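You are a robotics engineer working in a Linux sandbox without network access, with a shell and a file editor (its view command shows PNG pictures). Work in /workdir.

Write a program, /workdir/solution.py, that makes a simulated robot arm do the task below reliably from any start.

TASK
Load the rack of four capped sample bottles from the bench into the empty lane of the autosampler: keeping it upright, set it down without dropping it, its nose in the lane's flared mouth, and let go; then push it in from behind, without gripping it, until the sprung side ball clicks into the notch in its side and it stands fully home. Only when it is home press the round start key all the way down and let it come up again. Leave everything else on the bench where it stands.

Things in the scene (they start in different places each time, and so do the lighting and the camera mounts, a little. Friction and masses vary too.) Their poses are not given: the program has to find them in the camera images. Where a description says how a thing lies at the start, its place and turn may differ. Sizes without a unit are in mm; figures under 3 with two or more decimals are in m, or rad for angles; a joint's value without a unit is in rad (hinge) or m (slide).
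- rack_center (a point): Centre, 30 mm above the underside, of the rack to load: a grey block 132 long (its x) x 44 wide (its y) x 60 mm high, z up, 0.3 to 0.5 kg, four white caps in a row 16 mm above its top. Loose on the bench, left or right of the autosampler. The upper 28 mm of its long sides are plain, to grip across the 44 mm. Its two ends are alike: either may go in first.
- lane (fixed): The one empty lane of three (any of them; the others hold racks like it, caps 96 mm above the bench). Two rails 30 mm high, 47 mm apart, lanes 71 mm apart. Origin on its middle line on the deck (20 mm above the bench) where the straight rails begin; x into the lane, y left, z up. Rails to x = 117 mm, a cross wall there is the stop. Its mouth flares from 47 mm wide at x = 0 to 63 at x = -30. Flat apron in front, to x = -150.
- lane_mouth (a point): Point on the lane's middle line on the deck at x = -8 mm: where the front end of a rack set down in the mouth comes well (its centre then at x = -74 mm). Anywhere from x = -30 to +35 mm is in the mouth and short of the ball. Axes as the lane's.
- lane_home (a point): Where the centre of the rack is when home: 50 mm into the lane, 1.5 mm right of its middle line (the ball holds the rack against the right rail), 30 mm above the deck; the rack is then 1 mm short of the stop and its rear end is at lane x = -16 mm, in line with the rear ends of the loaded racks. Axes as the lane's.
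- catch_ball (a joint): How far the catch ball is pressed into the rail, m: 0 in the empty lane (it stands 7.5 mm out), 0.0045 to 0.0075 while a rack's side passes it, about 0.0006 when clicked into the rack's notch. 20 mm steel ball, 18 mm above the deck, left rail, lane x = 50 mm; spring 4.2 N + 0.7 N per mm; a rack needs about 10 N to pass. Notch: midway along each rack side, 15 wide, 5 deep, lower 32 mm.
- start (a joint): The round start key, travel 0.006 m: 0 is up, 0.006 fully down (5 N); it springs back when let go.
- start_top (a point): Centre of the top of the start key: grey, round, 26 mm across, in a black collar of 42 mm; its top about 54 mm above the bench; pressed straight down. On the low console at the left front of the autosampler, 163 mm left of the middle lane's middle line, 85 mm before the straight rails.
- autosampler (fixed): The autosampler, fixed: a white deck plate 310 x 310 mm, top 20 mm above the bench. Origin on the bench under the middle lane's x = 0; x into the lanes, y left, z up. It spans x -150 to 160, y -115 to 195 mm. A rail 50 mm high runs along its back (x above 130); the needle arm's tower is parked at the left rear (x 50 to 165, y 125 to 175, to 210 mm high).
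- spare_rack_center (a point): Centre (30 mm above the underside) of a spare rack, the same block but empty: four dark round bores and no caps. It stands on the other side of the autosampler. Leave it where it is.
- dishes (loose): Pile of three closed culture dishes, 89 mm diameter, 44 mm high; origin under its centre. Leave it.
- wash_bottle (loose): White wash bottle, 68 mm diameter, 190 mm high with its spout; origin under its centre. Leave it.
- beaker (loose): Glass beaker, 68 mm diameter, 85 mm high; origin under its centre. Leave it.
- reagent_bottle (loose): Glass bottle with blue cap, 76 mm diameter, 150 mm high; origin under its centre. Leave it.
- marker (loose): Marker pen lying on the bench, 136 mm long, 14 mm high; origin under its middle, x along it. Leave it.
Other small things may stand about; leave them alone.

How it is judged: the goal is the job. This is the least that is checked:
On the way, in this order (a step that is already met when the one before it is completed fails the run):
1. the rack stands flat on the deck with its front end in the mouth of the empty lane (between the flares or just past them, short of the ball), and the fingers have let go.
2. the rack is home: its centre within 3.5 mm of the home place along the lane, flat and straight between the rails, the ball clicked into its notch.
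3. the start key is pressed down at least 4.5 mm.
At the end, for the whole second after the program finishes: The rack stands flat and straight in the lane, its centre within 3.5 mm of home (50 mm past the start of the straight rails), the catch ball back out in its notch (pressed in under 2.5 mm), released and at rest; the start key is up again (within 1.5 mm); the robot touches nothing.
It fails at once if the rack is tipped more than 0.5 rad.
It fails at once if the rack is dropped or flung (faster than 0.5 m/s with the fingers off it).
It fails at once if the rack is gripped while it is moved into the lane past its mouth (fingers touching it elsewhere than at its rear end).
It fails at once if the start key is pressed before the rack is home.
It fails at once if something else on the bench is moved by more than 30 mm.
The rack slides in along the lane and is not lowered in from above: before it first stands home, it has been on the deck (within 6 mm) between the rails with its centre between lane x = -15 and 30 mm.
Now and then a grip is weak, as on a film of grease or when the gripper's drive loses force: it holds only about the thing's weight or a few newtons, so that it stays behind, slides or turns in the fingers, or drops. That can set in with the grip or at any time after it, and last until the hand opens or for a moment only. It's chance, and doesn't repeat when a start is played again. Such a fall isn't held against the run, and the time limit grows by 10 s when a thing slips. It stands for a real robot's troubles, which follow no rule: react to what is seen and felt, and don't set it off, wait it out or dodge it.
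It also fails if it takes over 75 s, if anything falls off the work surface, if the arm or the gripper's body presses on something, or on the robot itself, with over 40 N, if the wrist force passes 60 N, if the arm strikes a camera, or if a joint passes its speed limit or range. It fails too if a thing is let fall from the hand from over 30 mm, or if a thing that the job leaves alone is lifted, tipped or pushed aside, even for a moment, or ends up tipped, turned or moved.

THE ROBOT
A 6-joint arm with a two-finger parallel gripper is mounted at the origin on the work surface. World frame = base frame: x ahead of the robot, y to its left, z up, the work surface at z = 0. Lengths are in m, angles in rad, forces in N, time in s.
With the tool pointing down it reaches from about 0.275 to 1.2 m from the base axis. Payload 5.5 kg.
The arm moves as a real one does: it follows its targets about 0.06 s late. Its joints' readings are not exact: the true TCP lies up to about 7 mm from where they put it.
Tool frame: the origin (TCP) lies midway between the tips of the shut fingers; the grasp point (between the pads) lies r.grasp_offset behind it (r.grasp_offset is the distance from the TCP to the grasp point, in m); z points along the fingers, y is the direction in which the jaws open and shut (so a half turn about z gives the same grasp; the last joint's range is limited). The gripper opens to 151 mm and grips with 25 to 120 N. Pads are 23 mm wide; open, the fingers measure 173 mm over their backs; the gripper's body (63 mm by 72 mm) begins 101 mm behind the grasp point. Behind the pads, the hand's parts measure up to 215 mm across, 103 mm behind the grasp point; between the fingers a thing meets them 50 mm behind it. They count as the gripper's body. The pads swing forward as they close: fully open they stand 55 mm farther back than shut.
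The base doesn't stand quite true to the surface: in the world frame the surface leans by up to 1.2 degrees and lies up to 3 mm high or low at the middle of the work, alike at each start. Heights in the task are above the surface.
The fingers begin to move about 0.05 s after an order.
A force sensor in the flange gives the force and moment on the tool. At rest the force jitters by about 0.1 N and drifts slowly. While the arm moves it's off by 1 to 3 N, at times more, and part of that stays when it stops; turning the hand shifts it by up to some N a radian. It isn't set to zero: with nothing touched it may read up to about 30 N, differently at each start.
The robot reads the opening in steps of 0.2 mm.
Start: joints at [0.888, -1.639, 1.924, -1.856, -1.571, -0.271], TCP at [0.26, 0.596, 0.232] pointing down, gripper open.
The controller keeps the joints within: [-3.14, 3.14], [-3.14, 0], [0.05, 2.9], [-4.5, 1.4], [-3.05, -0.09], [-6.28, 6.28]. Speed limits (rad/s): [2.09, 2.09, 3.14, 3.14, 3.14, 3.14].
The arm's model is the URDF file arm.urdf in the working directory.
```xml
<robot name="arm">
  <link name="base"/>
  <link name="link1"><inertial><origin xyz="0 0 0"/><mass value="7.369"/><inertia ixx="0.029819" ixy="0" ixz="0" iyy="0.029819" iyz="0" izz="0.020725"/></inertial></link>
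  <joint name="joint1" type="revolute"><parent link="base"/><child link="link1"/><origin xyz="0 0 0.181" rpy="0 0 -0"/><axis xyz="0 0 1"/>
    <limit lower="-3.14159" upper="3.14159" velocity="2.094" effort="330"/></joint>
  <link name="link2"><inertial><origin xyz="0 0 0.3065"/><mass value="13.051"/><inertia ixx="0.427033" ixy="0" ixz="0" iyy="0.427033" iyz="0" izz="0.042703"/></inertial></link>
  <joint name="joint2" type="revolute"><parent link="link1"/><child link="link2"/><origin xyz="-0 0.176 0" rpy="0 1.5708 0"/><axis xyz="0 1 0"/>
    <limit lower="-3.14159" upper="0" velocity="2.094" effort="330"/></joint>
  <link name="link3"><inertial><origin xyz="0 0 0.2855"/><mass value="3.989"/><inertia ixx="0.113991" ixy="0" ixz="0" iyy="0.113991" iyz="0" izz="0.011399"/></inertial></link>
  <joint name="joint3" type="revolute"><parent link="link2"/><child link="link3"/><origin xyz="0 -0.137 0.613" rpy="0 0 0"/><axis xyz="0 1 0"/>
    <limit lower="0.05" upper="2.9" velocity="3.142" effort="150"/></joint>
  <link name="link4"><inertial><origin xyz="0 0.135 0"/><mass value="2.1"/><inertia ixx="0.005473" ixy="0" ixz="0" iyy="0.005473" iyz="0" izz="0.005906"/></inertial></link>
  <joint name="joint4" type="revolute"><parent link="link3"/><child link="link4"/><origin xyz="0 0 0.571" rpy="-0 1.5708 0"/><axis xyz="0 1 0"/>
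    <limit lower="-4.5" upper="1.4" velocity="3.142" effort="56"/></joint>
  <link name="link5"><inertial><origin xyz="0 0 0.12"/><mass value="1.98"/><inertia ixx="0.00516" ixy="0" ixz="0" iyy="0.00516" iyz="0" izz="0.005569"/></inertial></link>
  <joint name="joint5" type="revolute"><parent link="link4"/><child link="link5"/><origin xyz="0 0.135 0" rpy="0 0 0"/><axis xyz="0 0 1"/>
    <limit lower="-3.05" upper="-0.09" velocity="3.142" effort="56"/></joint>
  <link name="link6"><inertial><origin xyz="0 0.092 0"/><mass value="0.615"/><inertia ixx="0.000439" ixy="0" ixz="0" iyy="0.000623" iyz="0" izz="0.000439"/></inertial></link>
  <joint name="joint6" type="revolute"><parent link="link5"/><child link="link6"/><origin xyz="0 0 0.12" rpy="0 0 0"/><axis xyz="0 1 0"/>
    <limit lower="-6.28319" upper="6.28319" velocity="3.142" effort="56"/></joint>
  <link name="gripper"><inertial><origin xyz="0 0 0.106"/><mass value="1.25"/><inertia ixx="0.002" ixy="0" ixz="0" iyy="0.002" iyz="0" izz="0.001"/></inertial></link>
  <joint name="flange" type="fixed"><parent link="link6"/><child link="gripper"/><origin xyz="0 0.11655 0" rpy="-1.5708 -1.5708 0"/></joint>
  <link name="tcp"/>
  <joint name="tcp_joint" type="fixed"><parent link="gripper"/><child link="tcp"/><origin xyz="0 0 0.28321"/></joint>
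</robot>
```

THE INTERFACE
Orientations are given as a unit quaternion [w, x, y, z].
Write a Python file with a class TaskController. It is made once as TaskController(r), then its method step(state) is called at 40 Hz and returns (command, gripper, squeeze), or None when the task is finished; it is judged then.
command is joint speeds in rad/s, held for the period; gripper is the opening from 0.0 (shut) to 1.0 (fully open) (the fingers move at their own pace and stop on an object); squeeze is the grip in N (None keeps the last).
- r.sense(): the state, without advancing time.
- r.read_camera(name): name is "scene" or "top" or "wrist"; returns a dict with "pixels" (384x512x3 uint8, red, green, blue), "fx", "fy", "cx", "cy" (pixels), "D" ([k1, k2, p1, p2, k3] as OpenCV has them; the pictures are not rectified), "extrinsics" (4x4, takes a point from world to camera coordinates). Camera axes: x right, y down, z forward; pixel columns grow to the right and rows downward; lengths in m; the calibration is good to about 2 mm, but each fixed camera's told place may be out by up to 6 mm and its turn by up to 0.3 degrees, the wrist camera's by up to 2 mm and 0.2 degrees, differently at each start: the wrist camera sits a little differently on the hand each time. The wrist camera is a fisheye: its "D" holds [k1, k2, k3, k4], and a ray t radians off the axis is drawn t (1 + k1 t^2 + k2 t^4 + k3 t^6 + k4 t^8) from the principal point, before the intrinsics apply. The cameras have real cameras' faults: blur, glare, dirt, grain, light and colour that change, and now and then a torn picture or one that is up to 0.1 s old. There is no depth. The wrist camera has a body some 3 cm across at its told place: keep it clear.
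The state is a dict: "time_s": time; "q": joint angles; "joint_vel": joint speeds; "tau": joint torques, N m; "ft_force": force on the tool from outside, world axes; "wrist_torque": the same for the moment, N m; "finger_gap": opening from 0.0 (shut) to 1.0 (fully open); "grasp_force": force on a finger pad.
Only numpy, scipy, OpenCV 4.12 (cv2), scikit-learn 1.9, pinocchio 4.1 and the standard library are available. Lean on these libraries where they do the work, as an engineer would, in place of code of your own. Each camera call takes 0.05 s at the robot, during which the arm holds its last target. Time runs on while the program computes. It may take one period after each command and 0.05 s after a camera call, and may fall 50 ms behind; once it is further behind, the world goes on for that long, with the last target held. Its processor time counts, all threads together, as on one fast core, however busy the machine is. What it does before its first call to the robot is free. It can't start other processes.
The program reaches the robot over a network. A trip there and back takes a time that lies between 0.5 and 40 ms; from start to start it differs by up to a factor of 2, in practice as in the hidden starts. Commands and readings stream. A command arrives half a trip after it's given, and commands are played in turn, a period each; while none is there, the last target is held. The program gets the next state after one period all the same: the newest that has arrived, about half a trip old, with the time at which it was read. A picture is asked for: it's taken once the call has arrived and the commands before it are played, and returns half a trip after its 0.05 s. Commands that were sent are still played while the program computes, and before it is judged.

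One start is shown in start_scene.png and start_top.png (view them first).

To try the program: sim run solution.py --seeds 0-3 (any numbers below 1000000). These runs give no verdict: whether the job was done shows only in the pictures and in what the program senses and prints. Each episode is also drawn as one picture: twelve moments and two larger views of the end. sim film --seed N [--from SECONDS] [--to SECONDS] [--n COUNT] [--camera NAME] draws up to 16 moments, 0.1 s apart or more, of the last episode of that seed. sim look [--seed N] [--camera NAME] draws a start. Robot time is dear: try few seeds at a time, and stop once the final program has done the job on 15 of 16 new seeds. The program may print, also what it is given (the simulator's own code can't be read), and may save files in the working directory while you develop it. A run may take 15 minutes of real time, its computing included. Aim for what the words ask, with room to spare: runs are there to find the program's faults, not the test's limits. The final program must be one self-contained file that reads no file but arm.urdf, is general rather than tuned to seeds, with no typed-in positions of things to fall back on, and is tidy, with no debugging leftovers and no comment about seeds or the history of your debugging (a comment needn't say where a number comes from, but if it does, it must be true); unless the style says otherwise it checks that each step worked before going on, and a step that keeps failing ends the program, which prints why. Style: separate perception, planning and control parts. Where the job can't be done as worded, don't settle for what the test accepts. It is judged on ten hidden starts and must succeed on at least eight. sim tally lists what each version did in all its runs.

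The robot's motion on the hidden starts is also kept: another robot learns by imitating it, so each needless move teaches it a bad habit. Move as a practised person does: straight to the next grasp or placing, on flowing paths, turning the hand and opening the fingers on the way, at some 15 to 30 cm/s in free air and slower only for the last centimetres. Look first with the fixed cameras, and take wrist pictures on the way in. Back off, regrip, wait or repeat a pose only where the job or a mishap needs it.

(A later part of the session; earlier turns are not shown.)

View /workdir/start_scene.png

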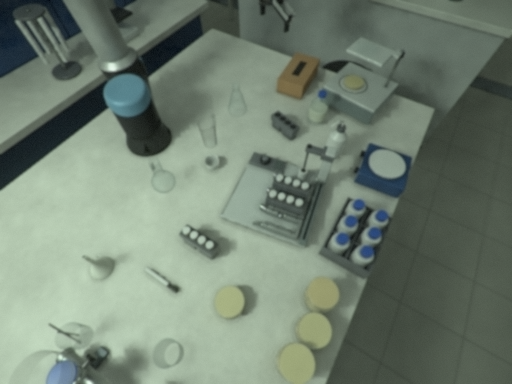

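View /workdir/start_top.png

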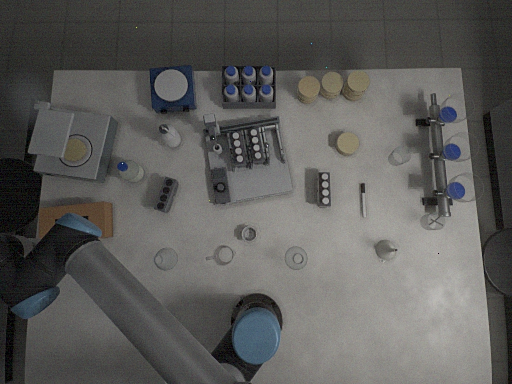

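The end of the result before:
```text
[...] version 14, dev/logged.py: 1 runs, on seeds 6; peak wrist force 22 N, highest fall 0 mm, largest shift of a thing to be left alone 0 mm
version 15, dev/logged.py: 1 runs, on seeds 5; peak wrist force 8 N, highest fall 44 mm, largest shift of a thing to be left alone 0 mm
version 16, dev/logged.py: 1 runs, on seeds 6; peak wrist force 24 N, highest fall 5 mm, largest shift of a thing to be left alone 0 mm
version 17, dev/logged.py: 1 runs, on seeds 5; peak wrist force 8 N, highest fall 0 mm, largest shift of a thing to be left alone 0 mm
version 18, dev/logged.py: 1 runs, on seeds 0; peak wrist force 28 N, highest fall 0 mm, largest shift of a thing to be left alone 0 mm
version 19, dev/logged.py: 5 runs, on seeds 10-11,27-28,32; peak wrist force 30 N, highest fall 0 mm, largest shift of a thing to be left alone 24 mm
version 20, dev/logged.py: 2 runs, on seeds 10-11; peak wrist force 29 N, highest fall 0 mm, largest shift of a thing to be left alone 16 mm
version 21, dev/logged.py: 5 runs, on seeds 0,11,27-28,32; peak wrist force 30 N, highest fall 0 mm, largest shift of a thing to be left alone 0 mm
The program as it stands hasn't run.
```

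```bash
cd /workdir && sed -n 325,615p solution.py
```

```bash
cd /workdir && sim run solution.py --seeds 100-103
```

```text
            between = pose(*(left + right)[:2, 3] / 2, 0, np.arctan2(-across[0], across[1]))
            for empty, lanes_apart in ((-1, 1), (0, 2), (1, 1)):
                if abs(width - lanes_apart * LANE_PITCH) < 0.008:
                    sampler = between @ pose(-HOME_X, empty * LANE_PITCH / 2 - HOME_Y)
                    options.append((sum(self._console_contrast(v, sampler) for v in views), sampler, empty))
        contrast, sampler, empty = max(options, key=lambda o: o[0], default=(0.0, None, None))
        return (sampler, empty) if contrast > 0.3 else None

    @staticmethod
    def _console_contrast(view, sampler):
        """Log of how much brighter the apron is than the console beside it."""
        def brightness(y, z):
            patch = grid(np.linspace(-0.13, -0.06, 8), np.linspace(y - 0.012, y + 0.012, 4), z)
            return np.log(view.sample(transform(sampler, patch)).mean() + 1)
        return min(brightness(0.09, DECK), brightness(0.0, DECK)) - brightness(KEY[1], 0.045)

    @staticmethod
    def _loose_rack(view, rows, sampler, empty, cap_height):
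        """The clearest row that is not a loaded rack, facing the way the lanes do."""
        loaded = [lane_pose(sampler, k) @ pose(HOME_X, HOME_Y, CAP_TOP) for k in (-1, 0, 1) if k != empty]
        for row in rows:
            if all(distance(row, other) > 0.05 for other in loaded):
                turn = np.pi if row[:3, 0] @ sampler[:3, 0] < 0 else 0.0
                return view.slide_to_height(row, cap_height) @ pose(z=-CAP_TOP, yaw=turn)
        return None


# ------------------------------------------------------------------------------- control

class Hand:
    """Moves the hand along a sum of smooth strokes, and reports what it feels."""

    FLIP = pose(roll=np.pi)
    RAMP = 0.4          # s to get up to speed
    TURN_SPEED = 0.9    # rad/s

    def __init__(self):
        self.model = pin.buildModelFromUrdf("arm.urdf")
        self.data = self.model.createData()
        self.tcp = self.model.getFrameId("tcp")
        self.state = self.joints = self.target = None
        self.steps = np.zeros((0, 6))   # change of the target's coords in each coming period
        self.forces = deque(maxlen=60)
        self.pad_forces = deque(maxlen=2)
        self.opening = MAX_GAP
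        self.squeeze = None

    def update(self, state):
        self.state = state
        self.forces.append(np.asarray(state["ft_force"], float))
        self.pad_forces.append(state["grasp_force"])
        if self.joints is None:
            self.joints = np.array(state["q"], float)
            self.target = coords(self.pose)

    def command(self):
        """Joint speeds, opening and squeeze for this period."""
        if len(self.steps):
            self.target, self.steps = self.target + self.steps[0], self.steps[1:]
        speeds = (self._solve(pose(*self.target) @ self.FLIP) - self.joints) / PERIOD
        speeds /= max(1.0, np.max(np.abs(speeds) / (0.8 * JOINT_SPEED_LIMITS)))
        self.joints = self.joints + speeds * PERIOD
        return speeds, self.opening / MAX_GAP, self.squeeze

    @property
    def pose(self):
        return self._tool(np.asarray(self.state["q"], float)) @ self.FLIP

    @property
    def goal(self):
        """Pose in which the planned strokes end."""
        return pose(*(self.target + self.steps.sum(0)))

    @property
    def time_left(self):
        return len(self.steps) * PERIOD

    @property
    def gap(self):
        return self.state["finger_gap"] * MAX_GAP

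    @property
    def empty(self):
        return max(self.pad_forces) < 0.8 or self.gap < 0.015

    @property
    def force(self):
        return self.forces[-1]

    @property
    def steady_force(self):
        return np.mean(list(self.forces)[-6:], axis=0)

    @property
    def idle_force(self):
        """The sensor's slowly wandering reading when nothing is touched."""
        return np.median(self.forces, axis=0)

    def duration(self, length, speed):
        """Time for a stroke of this length; short ones do not get up to speed."""
        cruise = length / speed
        return cruise + self.RAMP if cruise > self.RAMP else max(2 * np.sqrt(cruise * self.RAMP), 0.2)

    def move(self, goal, speed=0.2, delay=0.0, duration=None, ramp=RAMP):
        """Add a stroke that takes the present goal to a new one. Returns the time until it ends."""
        change = coords(goal) - coords(self.goal)
        change[3] = (change[3] + np.pi) % (2 * np.pi) - np.pi
        if duration is None:
            duration = max(self.duration(np.linalg.norm(change[:3]), speed),
                           self.duration(np.linalg.norm(change[3:]), self.TURN_SPEED))
        first, count = round(max(delay, 0.0) / PERIOD), max(round(duration / PERIOD), 1)
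        t = (np.arange(count) + 0.5) * PERIOD
        rise = np.clip(np.minimum(t, t[::-1]) / min(ramp, duration / 2), 0, 1)
        profile = 1 - np.cos(np.pi * rise)
        self.steps = np.pad(self.steps, ((0, max(first + count - len(self.steps), 0)), (0, 0)))
        self.steps[first:first + count] += np.outer(profile / profile.sum(), change)
        return (first + count) * PERIOD

    def shift(self, offset, **timing):
        """Add a stroke by a world offset."""
        return self.move(pose(*offset) @ self.goal, **timing)

    def brake(self, duration=0.0):
        """Drop the planned strokes, fading out over the given time."""
        self.steps = self.steps[:round(duration / PERIOD)]
        self.steps *= np.linspace(1, 0, len(self.steps) + 2)[1:-1, None]

    def _tool(self, joints):
        pin.framesForwardKinematics(self.model, self.data, joints)
        return self.data.oMf[self.tcp].homogeneous

    def _solve(self, tool):
        """Joints for a tool pose. At the base's limit the position is kept and the hand leans."""
        joints, weights = self.joints.copy(), np.repeat([100.0, 1.0], 3)
        for _ in range(2):
            now = self._tool(joints)
            error = np.r_[tool[:3, 3] - now[:3, 3], pin.log3(tool[:3, :3] @ now[:3, :3].T)]
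            jacobian = pin.computeFrameJacobian(self.model, self.data, joints, self.tcp,
                                                pin.LOCAL_WORLD_ALIGNED)
            step = np.linalg.solve(jacobian, error)
            if joints[0] + step[0] < BASE_LIMIT:
                step[0] = BASE_LIMIT - joints[0]
                step[1:] = np.linalg.lstsq(weights[:, None] * jacobian[:, 1:],
                                           weights * (error - jacobian[:, 0] * step[0]), rcond=None)[0]
            joints += step
        return np.clip(joints, self.model.lowerPositionLimit + 0.02, self.model.upperPositionLimit - 0.02)


# ------------------------------------------------------------------------------ planning

UP = np.array([0.0, 0.0, 1.0])
PAD_HEIGHT = 0.051       # of the pads' middle on the rack, for a grip on its plain upper sides
PAD_TO_TCP = 0.021       # with the fingers a rack's width apart
MAX_LOADING_LEAN = 0.52  # leaning more, the hand would crowd the loaded racks and the tower


def within_base_limit(hand):
    wrist = hand[:3, 3] + WRIST_TO_TCP * hand[:3, 2]
    base = np.arctan2(wrist[1], wrist[0]) - np.arcsin(SHOULDER_OFFSET / np.hypot(*wrist[:2]))
    return base > BASE_LIMIT + 0.008


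def choose_grip(rack):
    """Hand pose in the rack's frame: as upright and as central as the base's limit allows.

    Leaning about the jaw axis leaves the pads flat on the rack's sides. Gripping ahead of the
    centre comes last, as it brings the finger links nearer to whatever stands beyond the rack.
    """
    options = [(0.0, lean) for lean in np.linspace(0, 0.85, 86)]
    options += [(ahead, 0.85) for ahead in np.linspace(0, 0.045, 16)]
    options += [(0.045, lean) for lean in np.linspace(0.85, 0.95, 11)]
    for ahead, lean in options:
        grip = pose(ahead, 0, PAD_HEIGHT, pitch=lean) @ pose(z=-PAD_TO_TCP)
        if within_base_limit(rack @ grip):
            return grip
    raise Failure("the rack cannot be reached without swinging the shoulder into the glassware")


def lean_of(grip):
    return coords(grip)[4]


def ahead_of_centre(grip):
    return transform(grip, UP * PAD_TO_TCP)[0]


class Job:
    """The steps of the job. Each is a generator that yields once per control period."""

    TRIES = 4
    OPEN_GAP = 0.060            # no wider than needed: bottles may stand close to the rack
    CARRY_HEIGHT = 0.074        # of the rack's underside: clears the start key
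    PUSH_HEIGHT = 0.016         # above the deck: level with the ball, so the rack stays flat
    PUSH_LEAN = -0.15           # only the fingertips meet the rack
    CREEP_SPEED = 0.015
    BUMP_FORCE = 25.0

    def __init__(self, hand, eyes):
        self.hand, self.eyes = hand, eyes
        self.rack = self.sampler = self.empty_lane = None
        self.grip = None        # hand in the rack's frame, as planned
        self.held = None        # rack in the hand frame as last seen, while it is carried

    @property
    def lane(self):
        return lane_pose(self.sampler, self.empty_lane)

    def beside_deck(self, T):
        """How far a pose lies to either side of the autosampler; negative over it."""
        return abs(relative(self.sampler, T)[1, 3] - DECK_MIDDLE_Y) - DECK_HALF_WIDTH

    def run(self):
        yield from self.survey()
        yield from self.reach()
        yield from self.load()
        yield from self.push_home()
        yield from self.press_key()

    # Waiting, feeling and looking

    def watch_grip(self):
        hand = self.hand
        if self.held is None:
            return
        if hand.empty or abs(hand.gap - RACK_WIDTH) > 0.005:
            raise Slip("it left the fingers")
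        # Near the autosampler the apron is the best place to put it, so carry on there.
        if hand.pad_forces[-1] < 10.0 and self.beside_deck(hand.pose) > 0.065:
            raise Slip("the grip went slack")

    def wait(self, seconds):
        """Let the planned strokes run for a time, watching the grip and for bumps."""
        for _ in range(round(seconds / PERIOD)):
            yield
            self.watch_grip()
            if np.linalg.norm(self.hand.force - self.hand.idle_force) > self.BUMP_FORCE:
                raise Failure("the hand ran into something")

    def finish(self, lead=0.0):
        """Wait until the planned strokes have only `lead` seconds left."""
        yield from self.wait(self.hand.time_left - lead)

    def until(self, condition, timeout):
        """Wait for a condition. True if it came in time."""
        for _ in range(round(timeout / PERIOD)):
            if condition():
                return True
            yield
        return condition()

    def feel(self, direction, travel, force):
        """Creep on from the planned strokes until resisted by `force`. True if that happened.

        During the planned strokes, where the sensor is less steady, twice the force is needed.
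        """
        hand, rest = self.hand, self.hand.steady_force
        creep_time = travel / self.CREEP_SPEED + 0.1
        hand.shift(direction * travel, delay=hand.time_left - 0.15, duration=creep_time, ramp=0.1)
        while hand.time_left:
            yield
            self.watch_grip()
            if (rest - hand.force) @ direction > force * (2 if hand.time_left > creep_time else 1):
                hand.brake()
                lead = (hand.goal - hand.pose)[:3, 3] @ direction   # the arm follows late
                hand.shift(-0.6 * lead * direction, duration=2 * PERIOD)
                return True
        return False

    def back_off(self, offset):
        """Start away from a contact and wait until it is undone."""
        self.hand.shift(offset, speed=0.15)
        for _ in range(round(0.2 / PERIOD)):
            yield

    def sight(self, what, locate, steer, tolerance):
        """Take wrist pictures on the move, steering by them, until two agree. Returns the pose."""
        earlier = []
        for _ in range(8):
            found = locate(self.eyes.wrist_view())
            if found is not None:
                caps = found @ pose(z=CAP_TOP)
                if any(distance(caps, other) < tolerance for other in earlier):
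                    return found
                earlier.append(caps)
                steer(found)
            yield from self.wait(0.175)
        raise Failure(f"the wrist camera cannot make out {what}")

    # Fetching the rack

    def survey(self):
```

```text
seed 100: ran (16.62 s)
  peaks (forces smoothed over 0.04 s; joint_speed as a share of its limit): {'wrist_N': 26.15, 'joint_speed': 0.43}
  printed:
    done: the rack is home and the start key has been pressed
seed 101: ran (14.57 s)
  peaks (forces smoothed over 0.04 s; joint_speed as a share of its limit): {'wrist_N': 22.27, 'joint_speed': 0.37}
  printed:
    done: the rack is home and the start key has been pressed
seed 102: ran (15.72 s, 0.05 s of it while the program computed)
  peaks (forces smoothed over 0.04 s; joint_speed as a share of its limit): {'wrist_N': 24.51, 'joint_speed': 0.43}
  printed:
    done: the rack is home and the start key has been pressed
seed 103: ran (17.42 s)
  peaks (forces smoothed over 0.04 s; joint_speed as a share of its limit): {'wrist_N': 21.1, 'joint_speed': 0.37}
  printed:
    done: the rack is home and the start key has been pressed
seed 100 drawn, picture: /workdir/pics/film_77_100.png
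seed 101 drawn, picture: /workdir/pics/film_77_101.png
seed 102 drawn, picture: /workdir/pics/film_77_102.png
seed 103 drawn, picture: /workdir/pics/film_77_103.png
4 run
```

View /workdir/pics/film_77_100.png

View /workdir/pics/film_77_103.png

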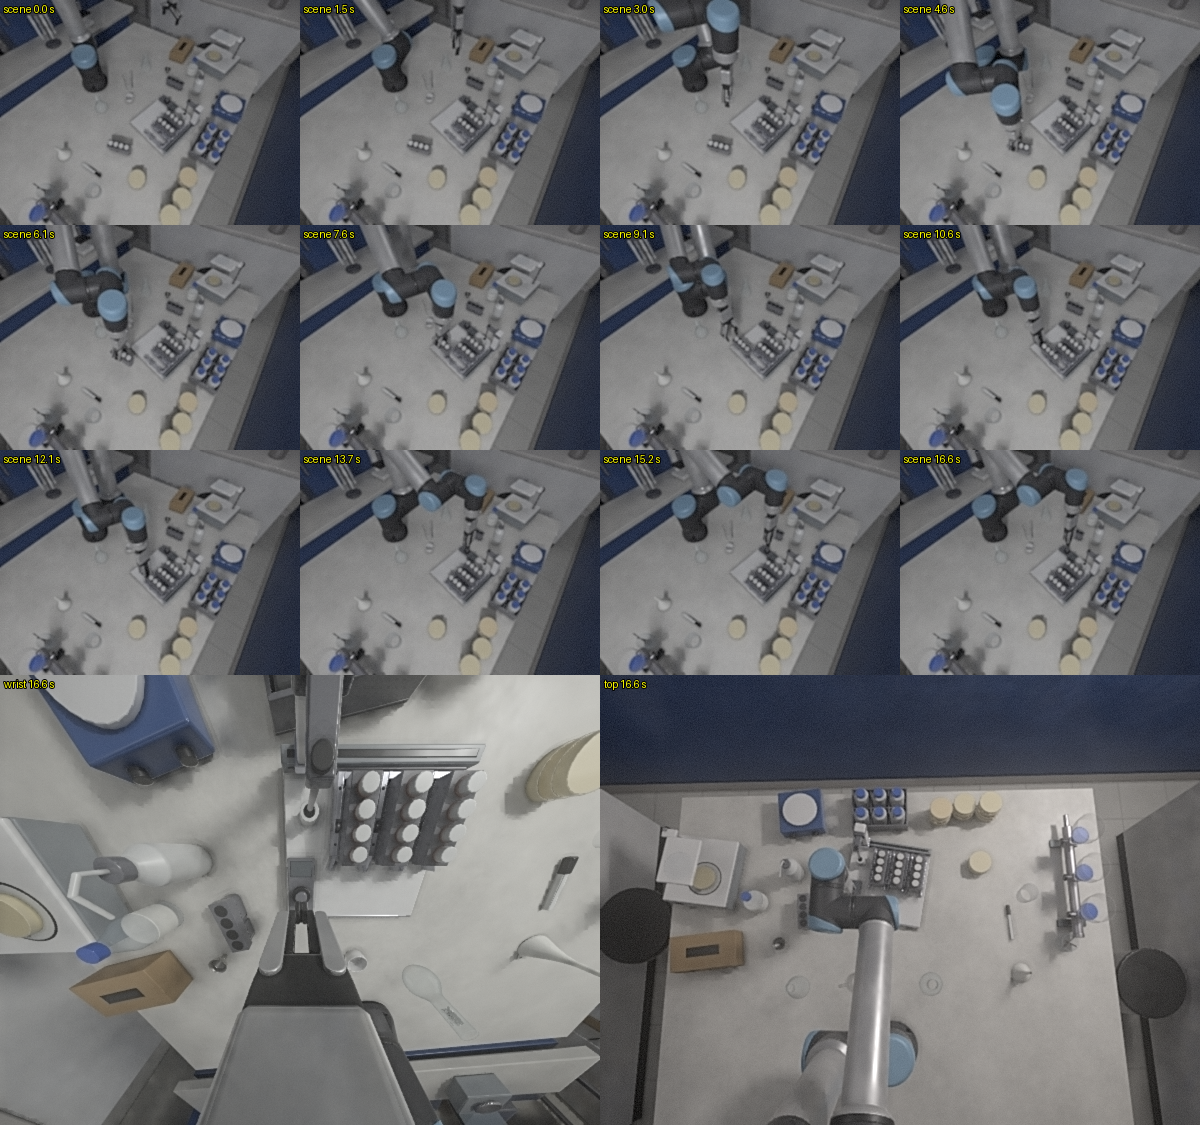

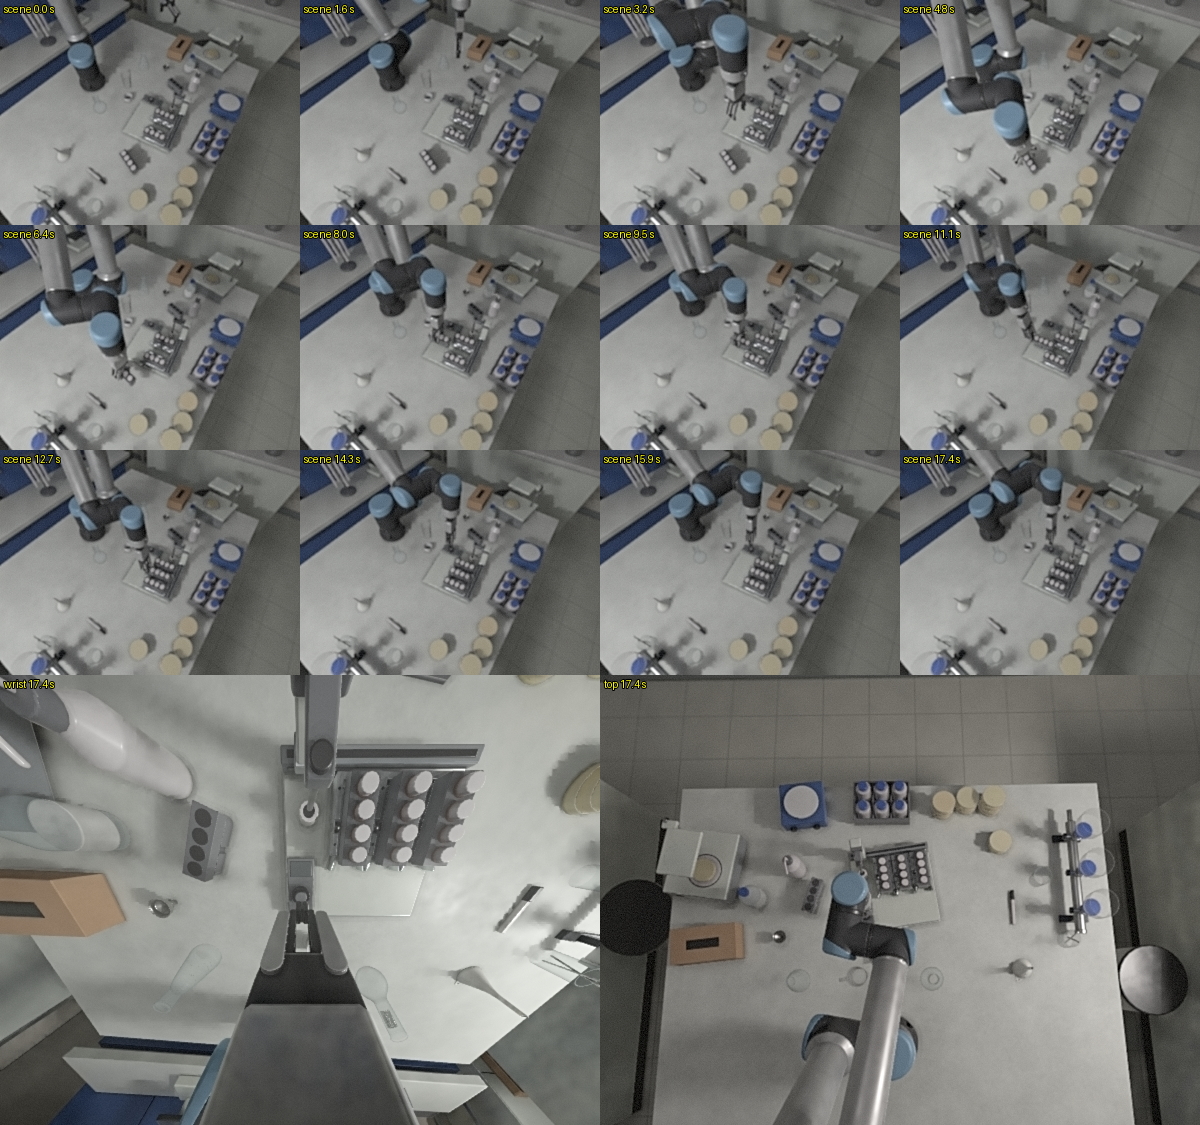

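```bash
cd /workdir && sim run solution.py --seeds 104-109 | grep -v drawn; sim tally | tail -2
```

```text
seed 104: ran (21.15 s)
  peaks (forces smoothed over 0.04 s; joint_speed as a share of its limit): {'wrist_N': 28.52, 'joint_speed': 0.38}
  printed:
    done: the rack is home and the start key has been pressed
seed 105: ran (14.52 s)
  peaks (forces smoothed over 0.04 s; joint_speed as a share of its limit): {'wrist_N': 29.65, 'joint_speed': 0.37}
  printed:
    done: the rack is home and the start key has been pressed
seed 106: ran (16.61 s)
  peaks (forces smoothed over 0.04 s; joint_speed as a share of its limit): {'wrist_N': 26.28, 'joint_speed': 0.33}
  printed:
    done: the rack is home and the start key has been pressed
seed 107: ran (14.87 s)
  peaks (forces smoothed over 0.04 s; joint_speed as a share of its limit): {'wrist_N': 24.34, 'joint_speed': 0.37}
  printed:
    done: the rack is home and the start key has been pressed
seed 108: ran (15.4 s, 0.12 s of it while the program computed)
  peaks (forces smoothed over 0.04 s; joint_speed as a share of its limit): {'wrist_N': 21.23, 'joint_speed': 0.37}
  printed:
    done: the rack is home and the start key has been pressed
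seed 109: ran (15.47 s, 0.09 s of it while the program computed)
  peaks (forces smoothed over 0.04 s; joint_speed as a share of its limit): {'wrist_N': 26.8, 'joint_speed': 0.39}
  printed:
    done: the rack is home and the start key has been pressed
6 run
version 21, dev/logged.py: 5 runs, on seeds 0,11,27-28,32; peak wrist force 30 N, highest fall 0 mm, largest shift of a thing to be left alone 0 mm
version 22, solution.py as it stands: 10 runs, on seeds 100-109; peak wrist force 30 N, highest fall 0 mm, largest shift of a thing to be left alone 0 mm
```

```bash
cd /workdir && sim run solution.py --seeds 110-115 | grep -v drawn; sim tally | tail -1; ls pics | grep -E '_(10[0-9]|11[0-5])\.png'
```

```text
seed 110: ran (17.62 s)
  peaks (forces smoothed over 0.04 s; joint_speed as a share of its limit): {'wrist_N': 28.84, 'joint_speed': 0.5}
  printed:
    done: the rack is home and the start key has been pressed
seed 111: ran (14.41 s)
  peaks (forces smoothed over 0.04 s; joint_speed as a share of its limit): {'wrist_N': 27.74, 'joint_speed': 0.43}
  printed:
    done: the rack is home and the start key has been pressed
seed 112: ran (17.28 s)
  peaks (forces smoothed over 0.04 s; joint_speed as a share of its limit): {'wrist_N': 21.26, 'joint_speed': 0.6}
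  printed:
    done: the rack is home and the start key has been pressed
seed 113: ran (16.15 s)
  peaks (forces smoothed over 0.04 s; joint_speed as a share of its limit): {'wrist_N': 22.89, 'joint_speed': 0.51}
  printed:
    done: the rack is home and the start key has been pressed
seed 114: ran (18.03 s)
  peaks (forces smoothed over 0.04 s; joint_speed as a share of its limit): {'wrist_N': 22.44, 'joint_speed': 0.41}
  printed:
    done: the rack is home and the start key has been pressed
seed 115: ran (14.45 s)
  peaks (forces smoothed over 0.04 s; joint_speed as a share of its limit): {'wrist_N': 20.01, 'joint_speed': 0.4}
  printed:
    done: the rack is home and the start key has been pressed
6 run
version 22, solution.py as it stands: 16 runs, on seeds 100-115; peak wrist force 30 N, highest fall 0 mm, largest shift of a thing to be left alone 0 mm
film_77_100.png
film_77_101.png
film_77_102.png
film_77_103.png
film_83_104.png
film_83_105.png
film_83_106.png
film_83_107.png
film_83_108.png
film_83_109.png
film_89_110.png
film_89_111.png
film_89_112.png
film_89_113.png
film_89_114.png
film_89_115.png
```

```bash
cd /workdir && python3 - <<'E'
import cv2,glob,numpy as np
t=[]
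for s in range(100,116):
    im=cv2.imread(glob.glob(f'pics/film_*_{s}.png')[0])
    c=cv2.resize(im[715:945,260:520],None,fx=1.35,fy=1.35)
    cv2.putText(c,str(s),(5,22),0,0.7,(0,255,255),2); t.append(c)
cv2.imwrite('pics/ends.png',np.vstack([np.hstack(t[i:i+4]) for i in range(0,16,4)]))
E
python3 -m py_compile solution.py && grep -niE 'seed|debug|todo|open\(|imwrite' solution.py; sim tally | tail -1
```

View /workdir/pics/ends.png

View /workdir/pics/film_83_104.png

```text
version 22, solution.py as it stands: 16 runs, on seeds 100-115; peak wrist force 30 N, highest fall 0 mm, largest shift of a thing to be left alone 0 mm
```

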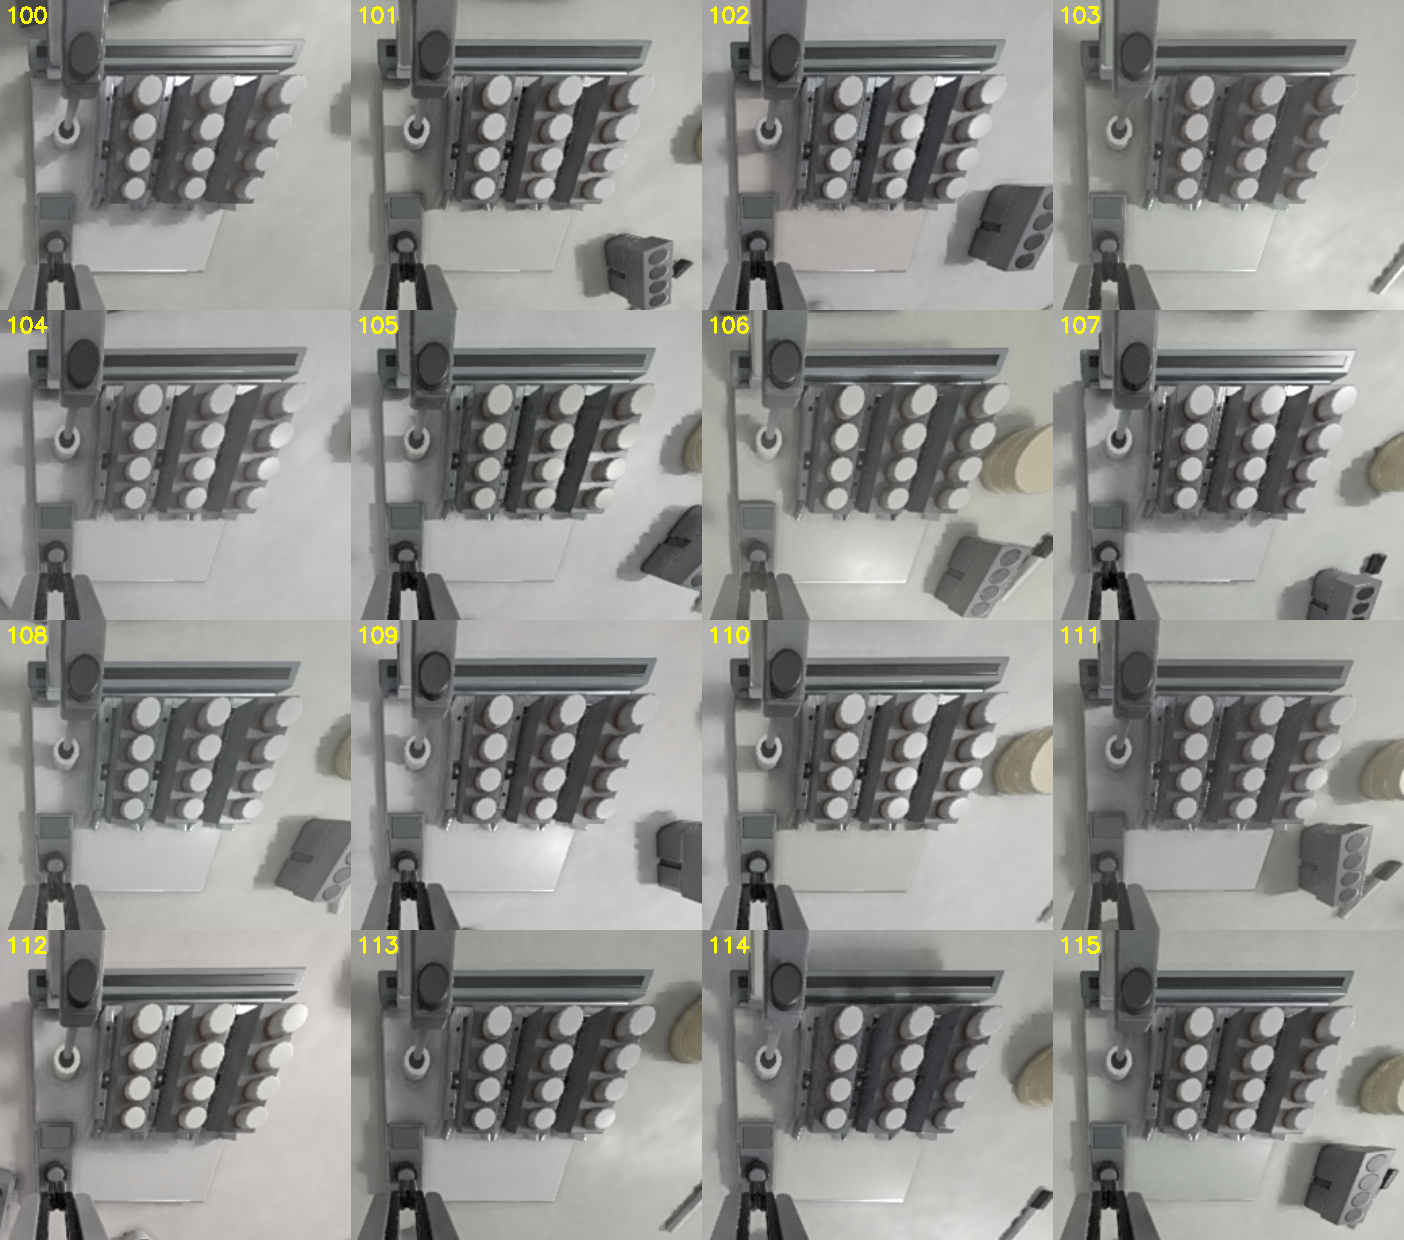

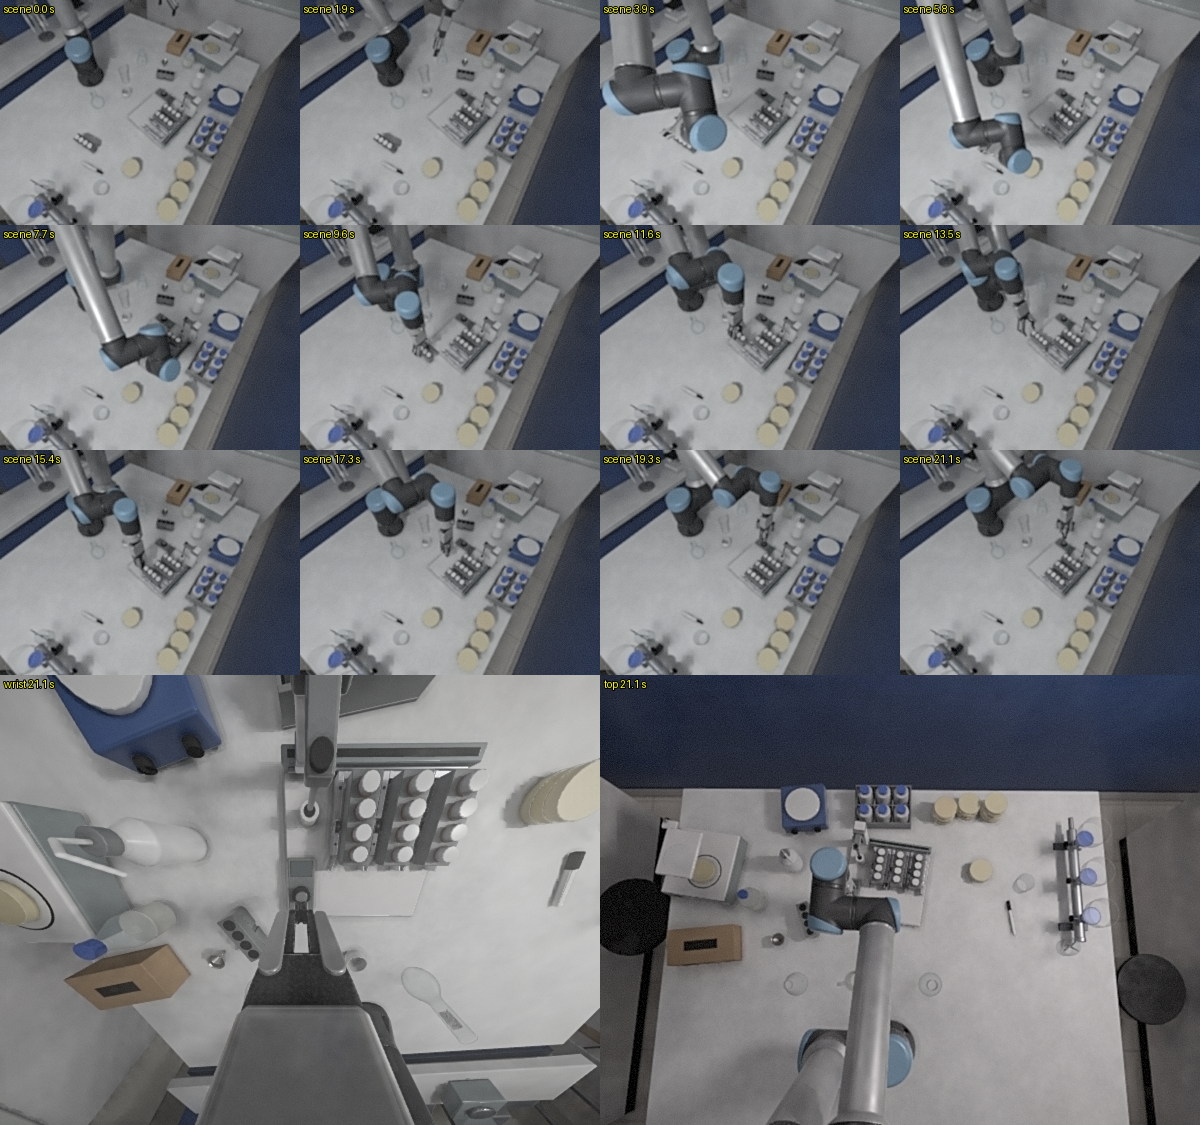

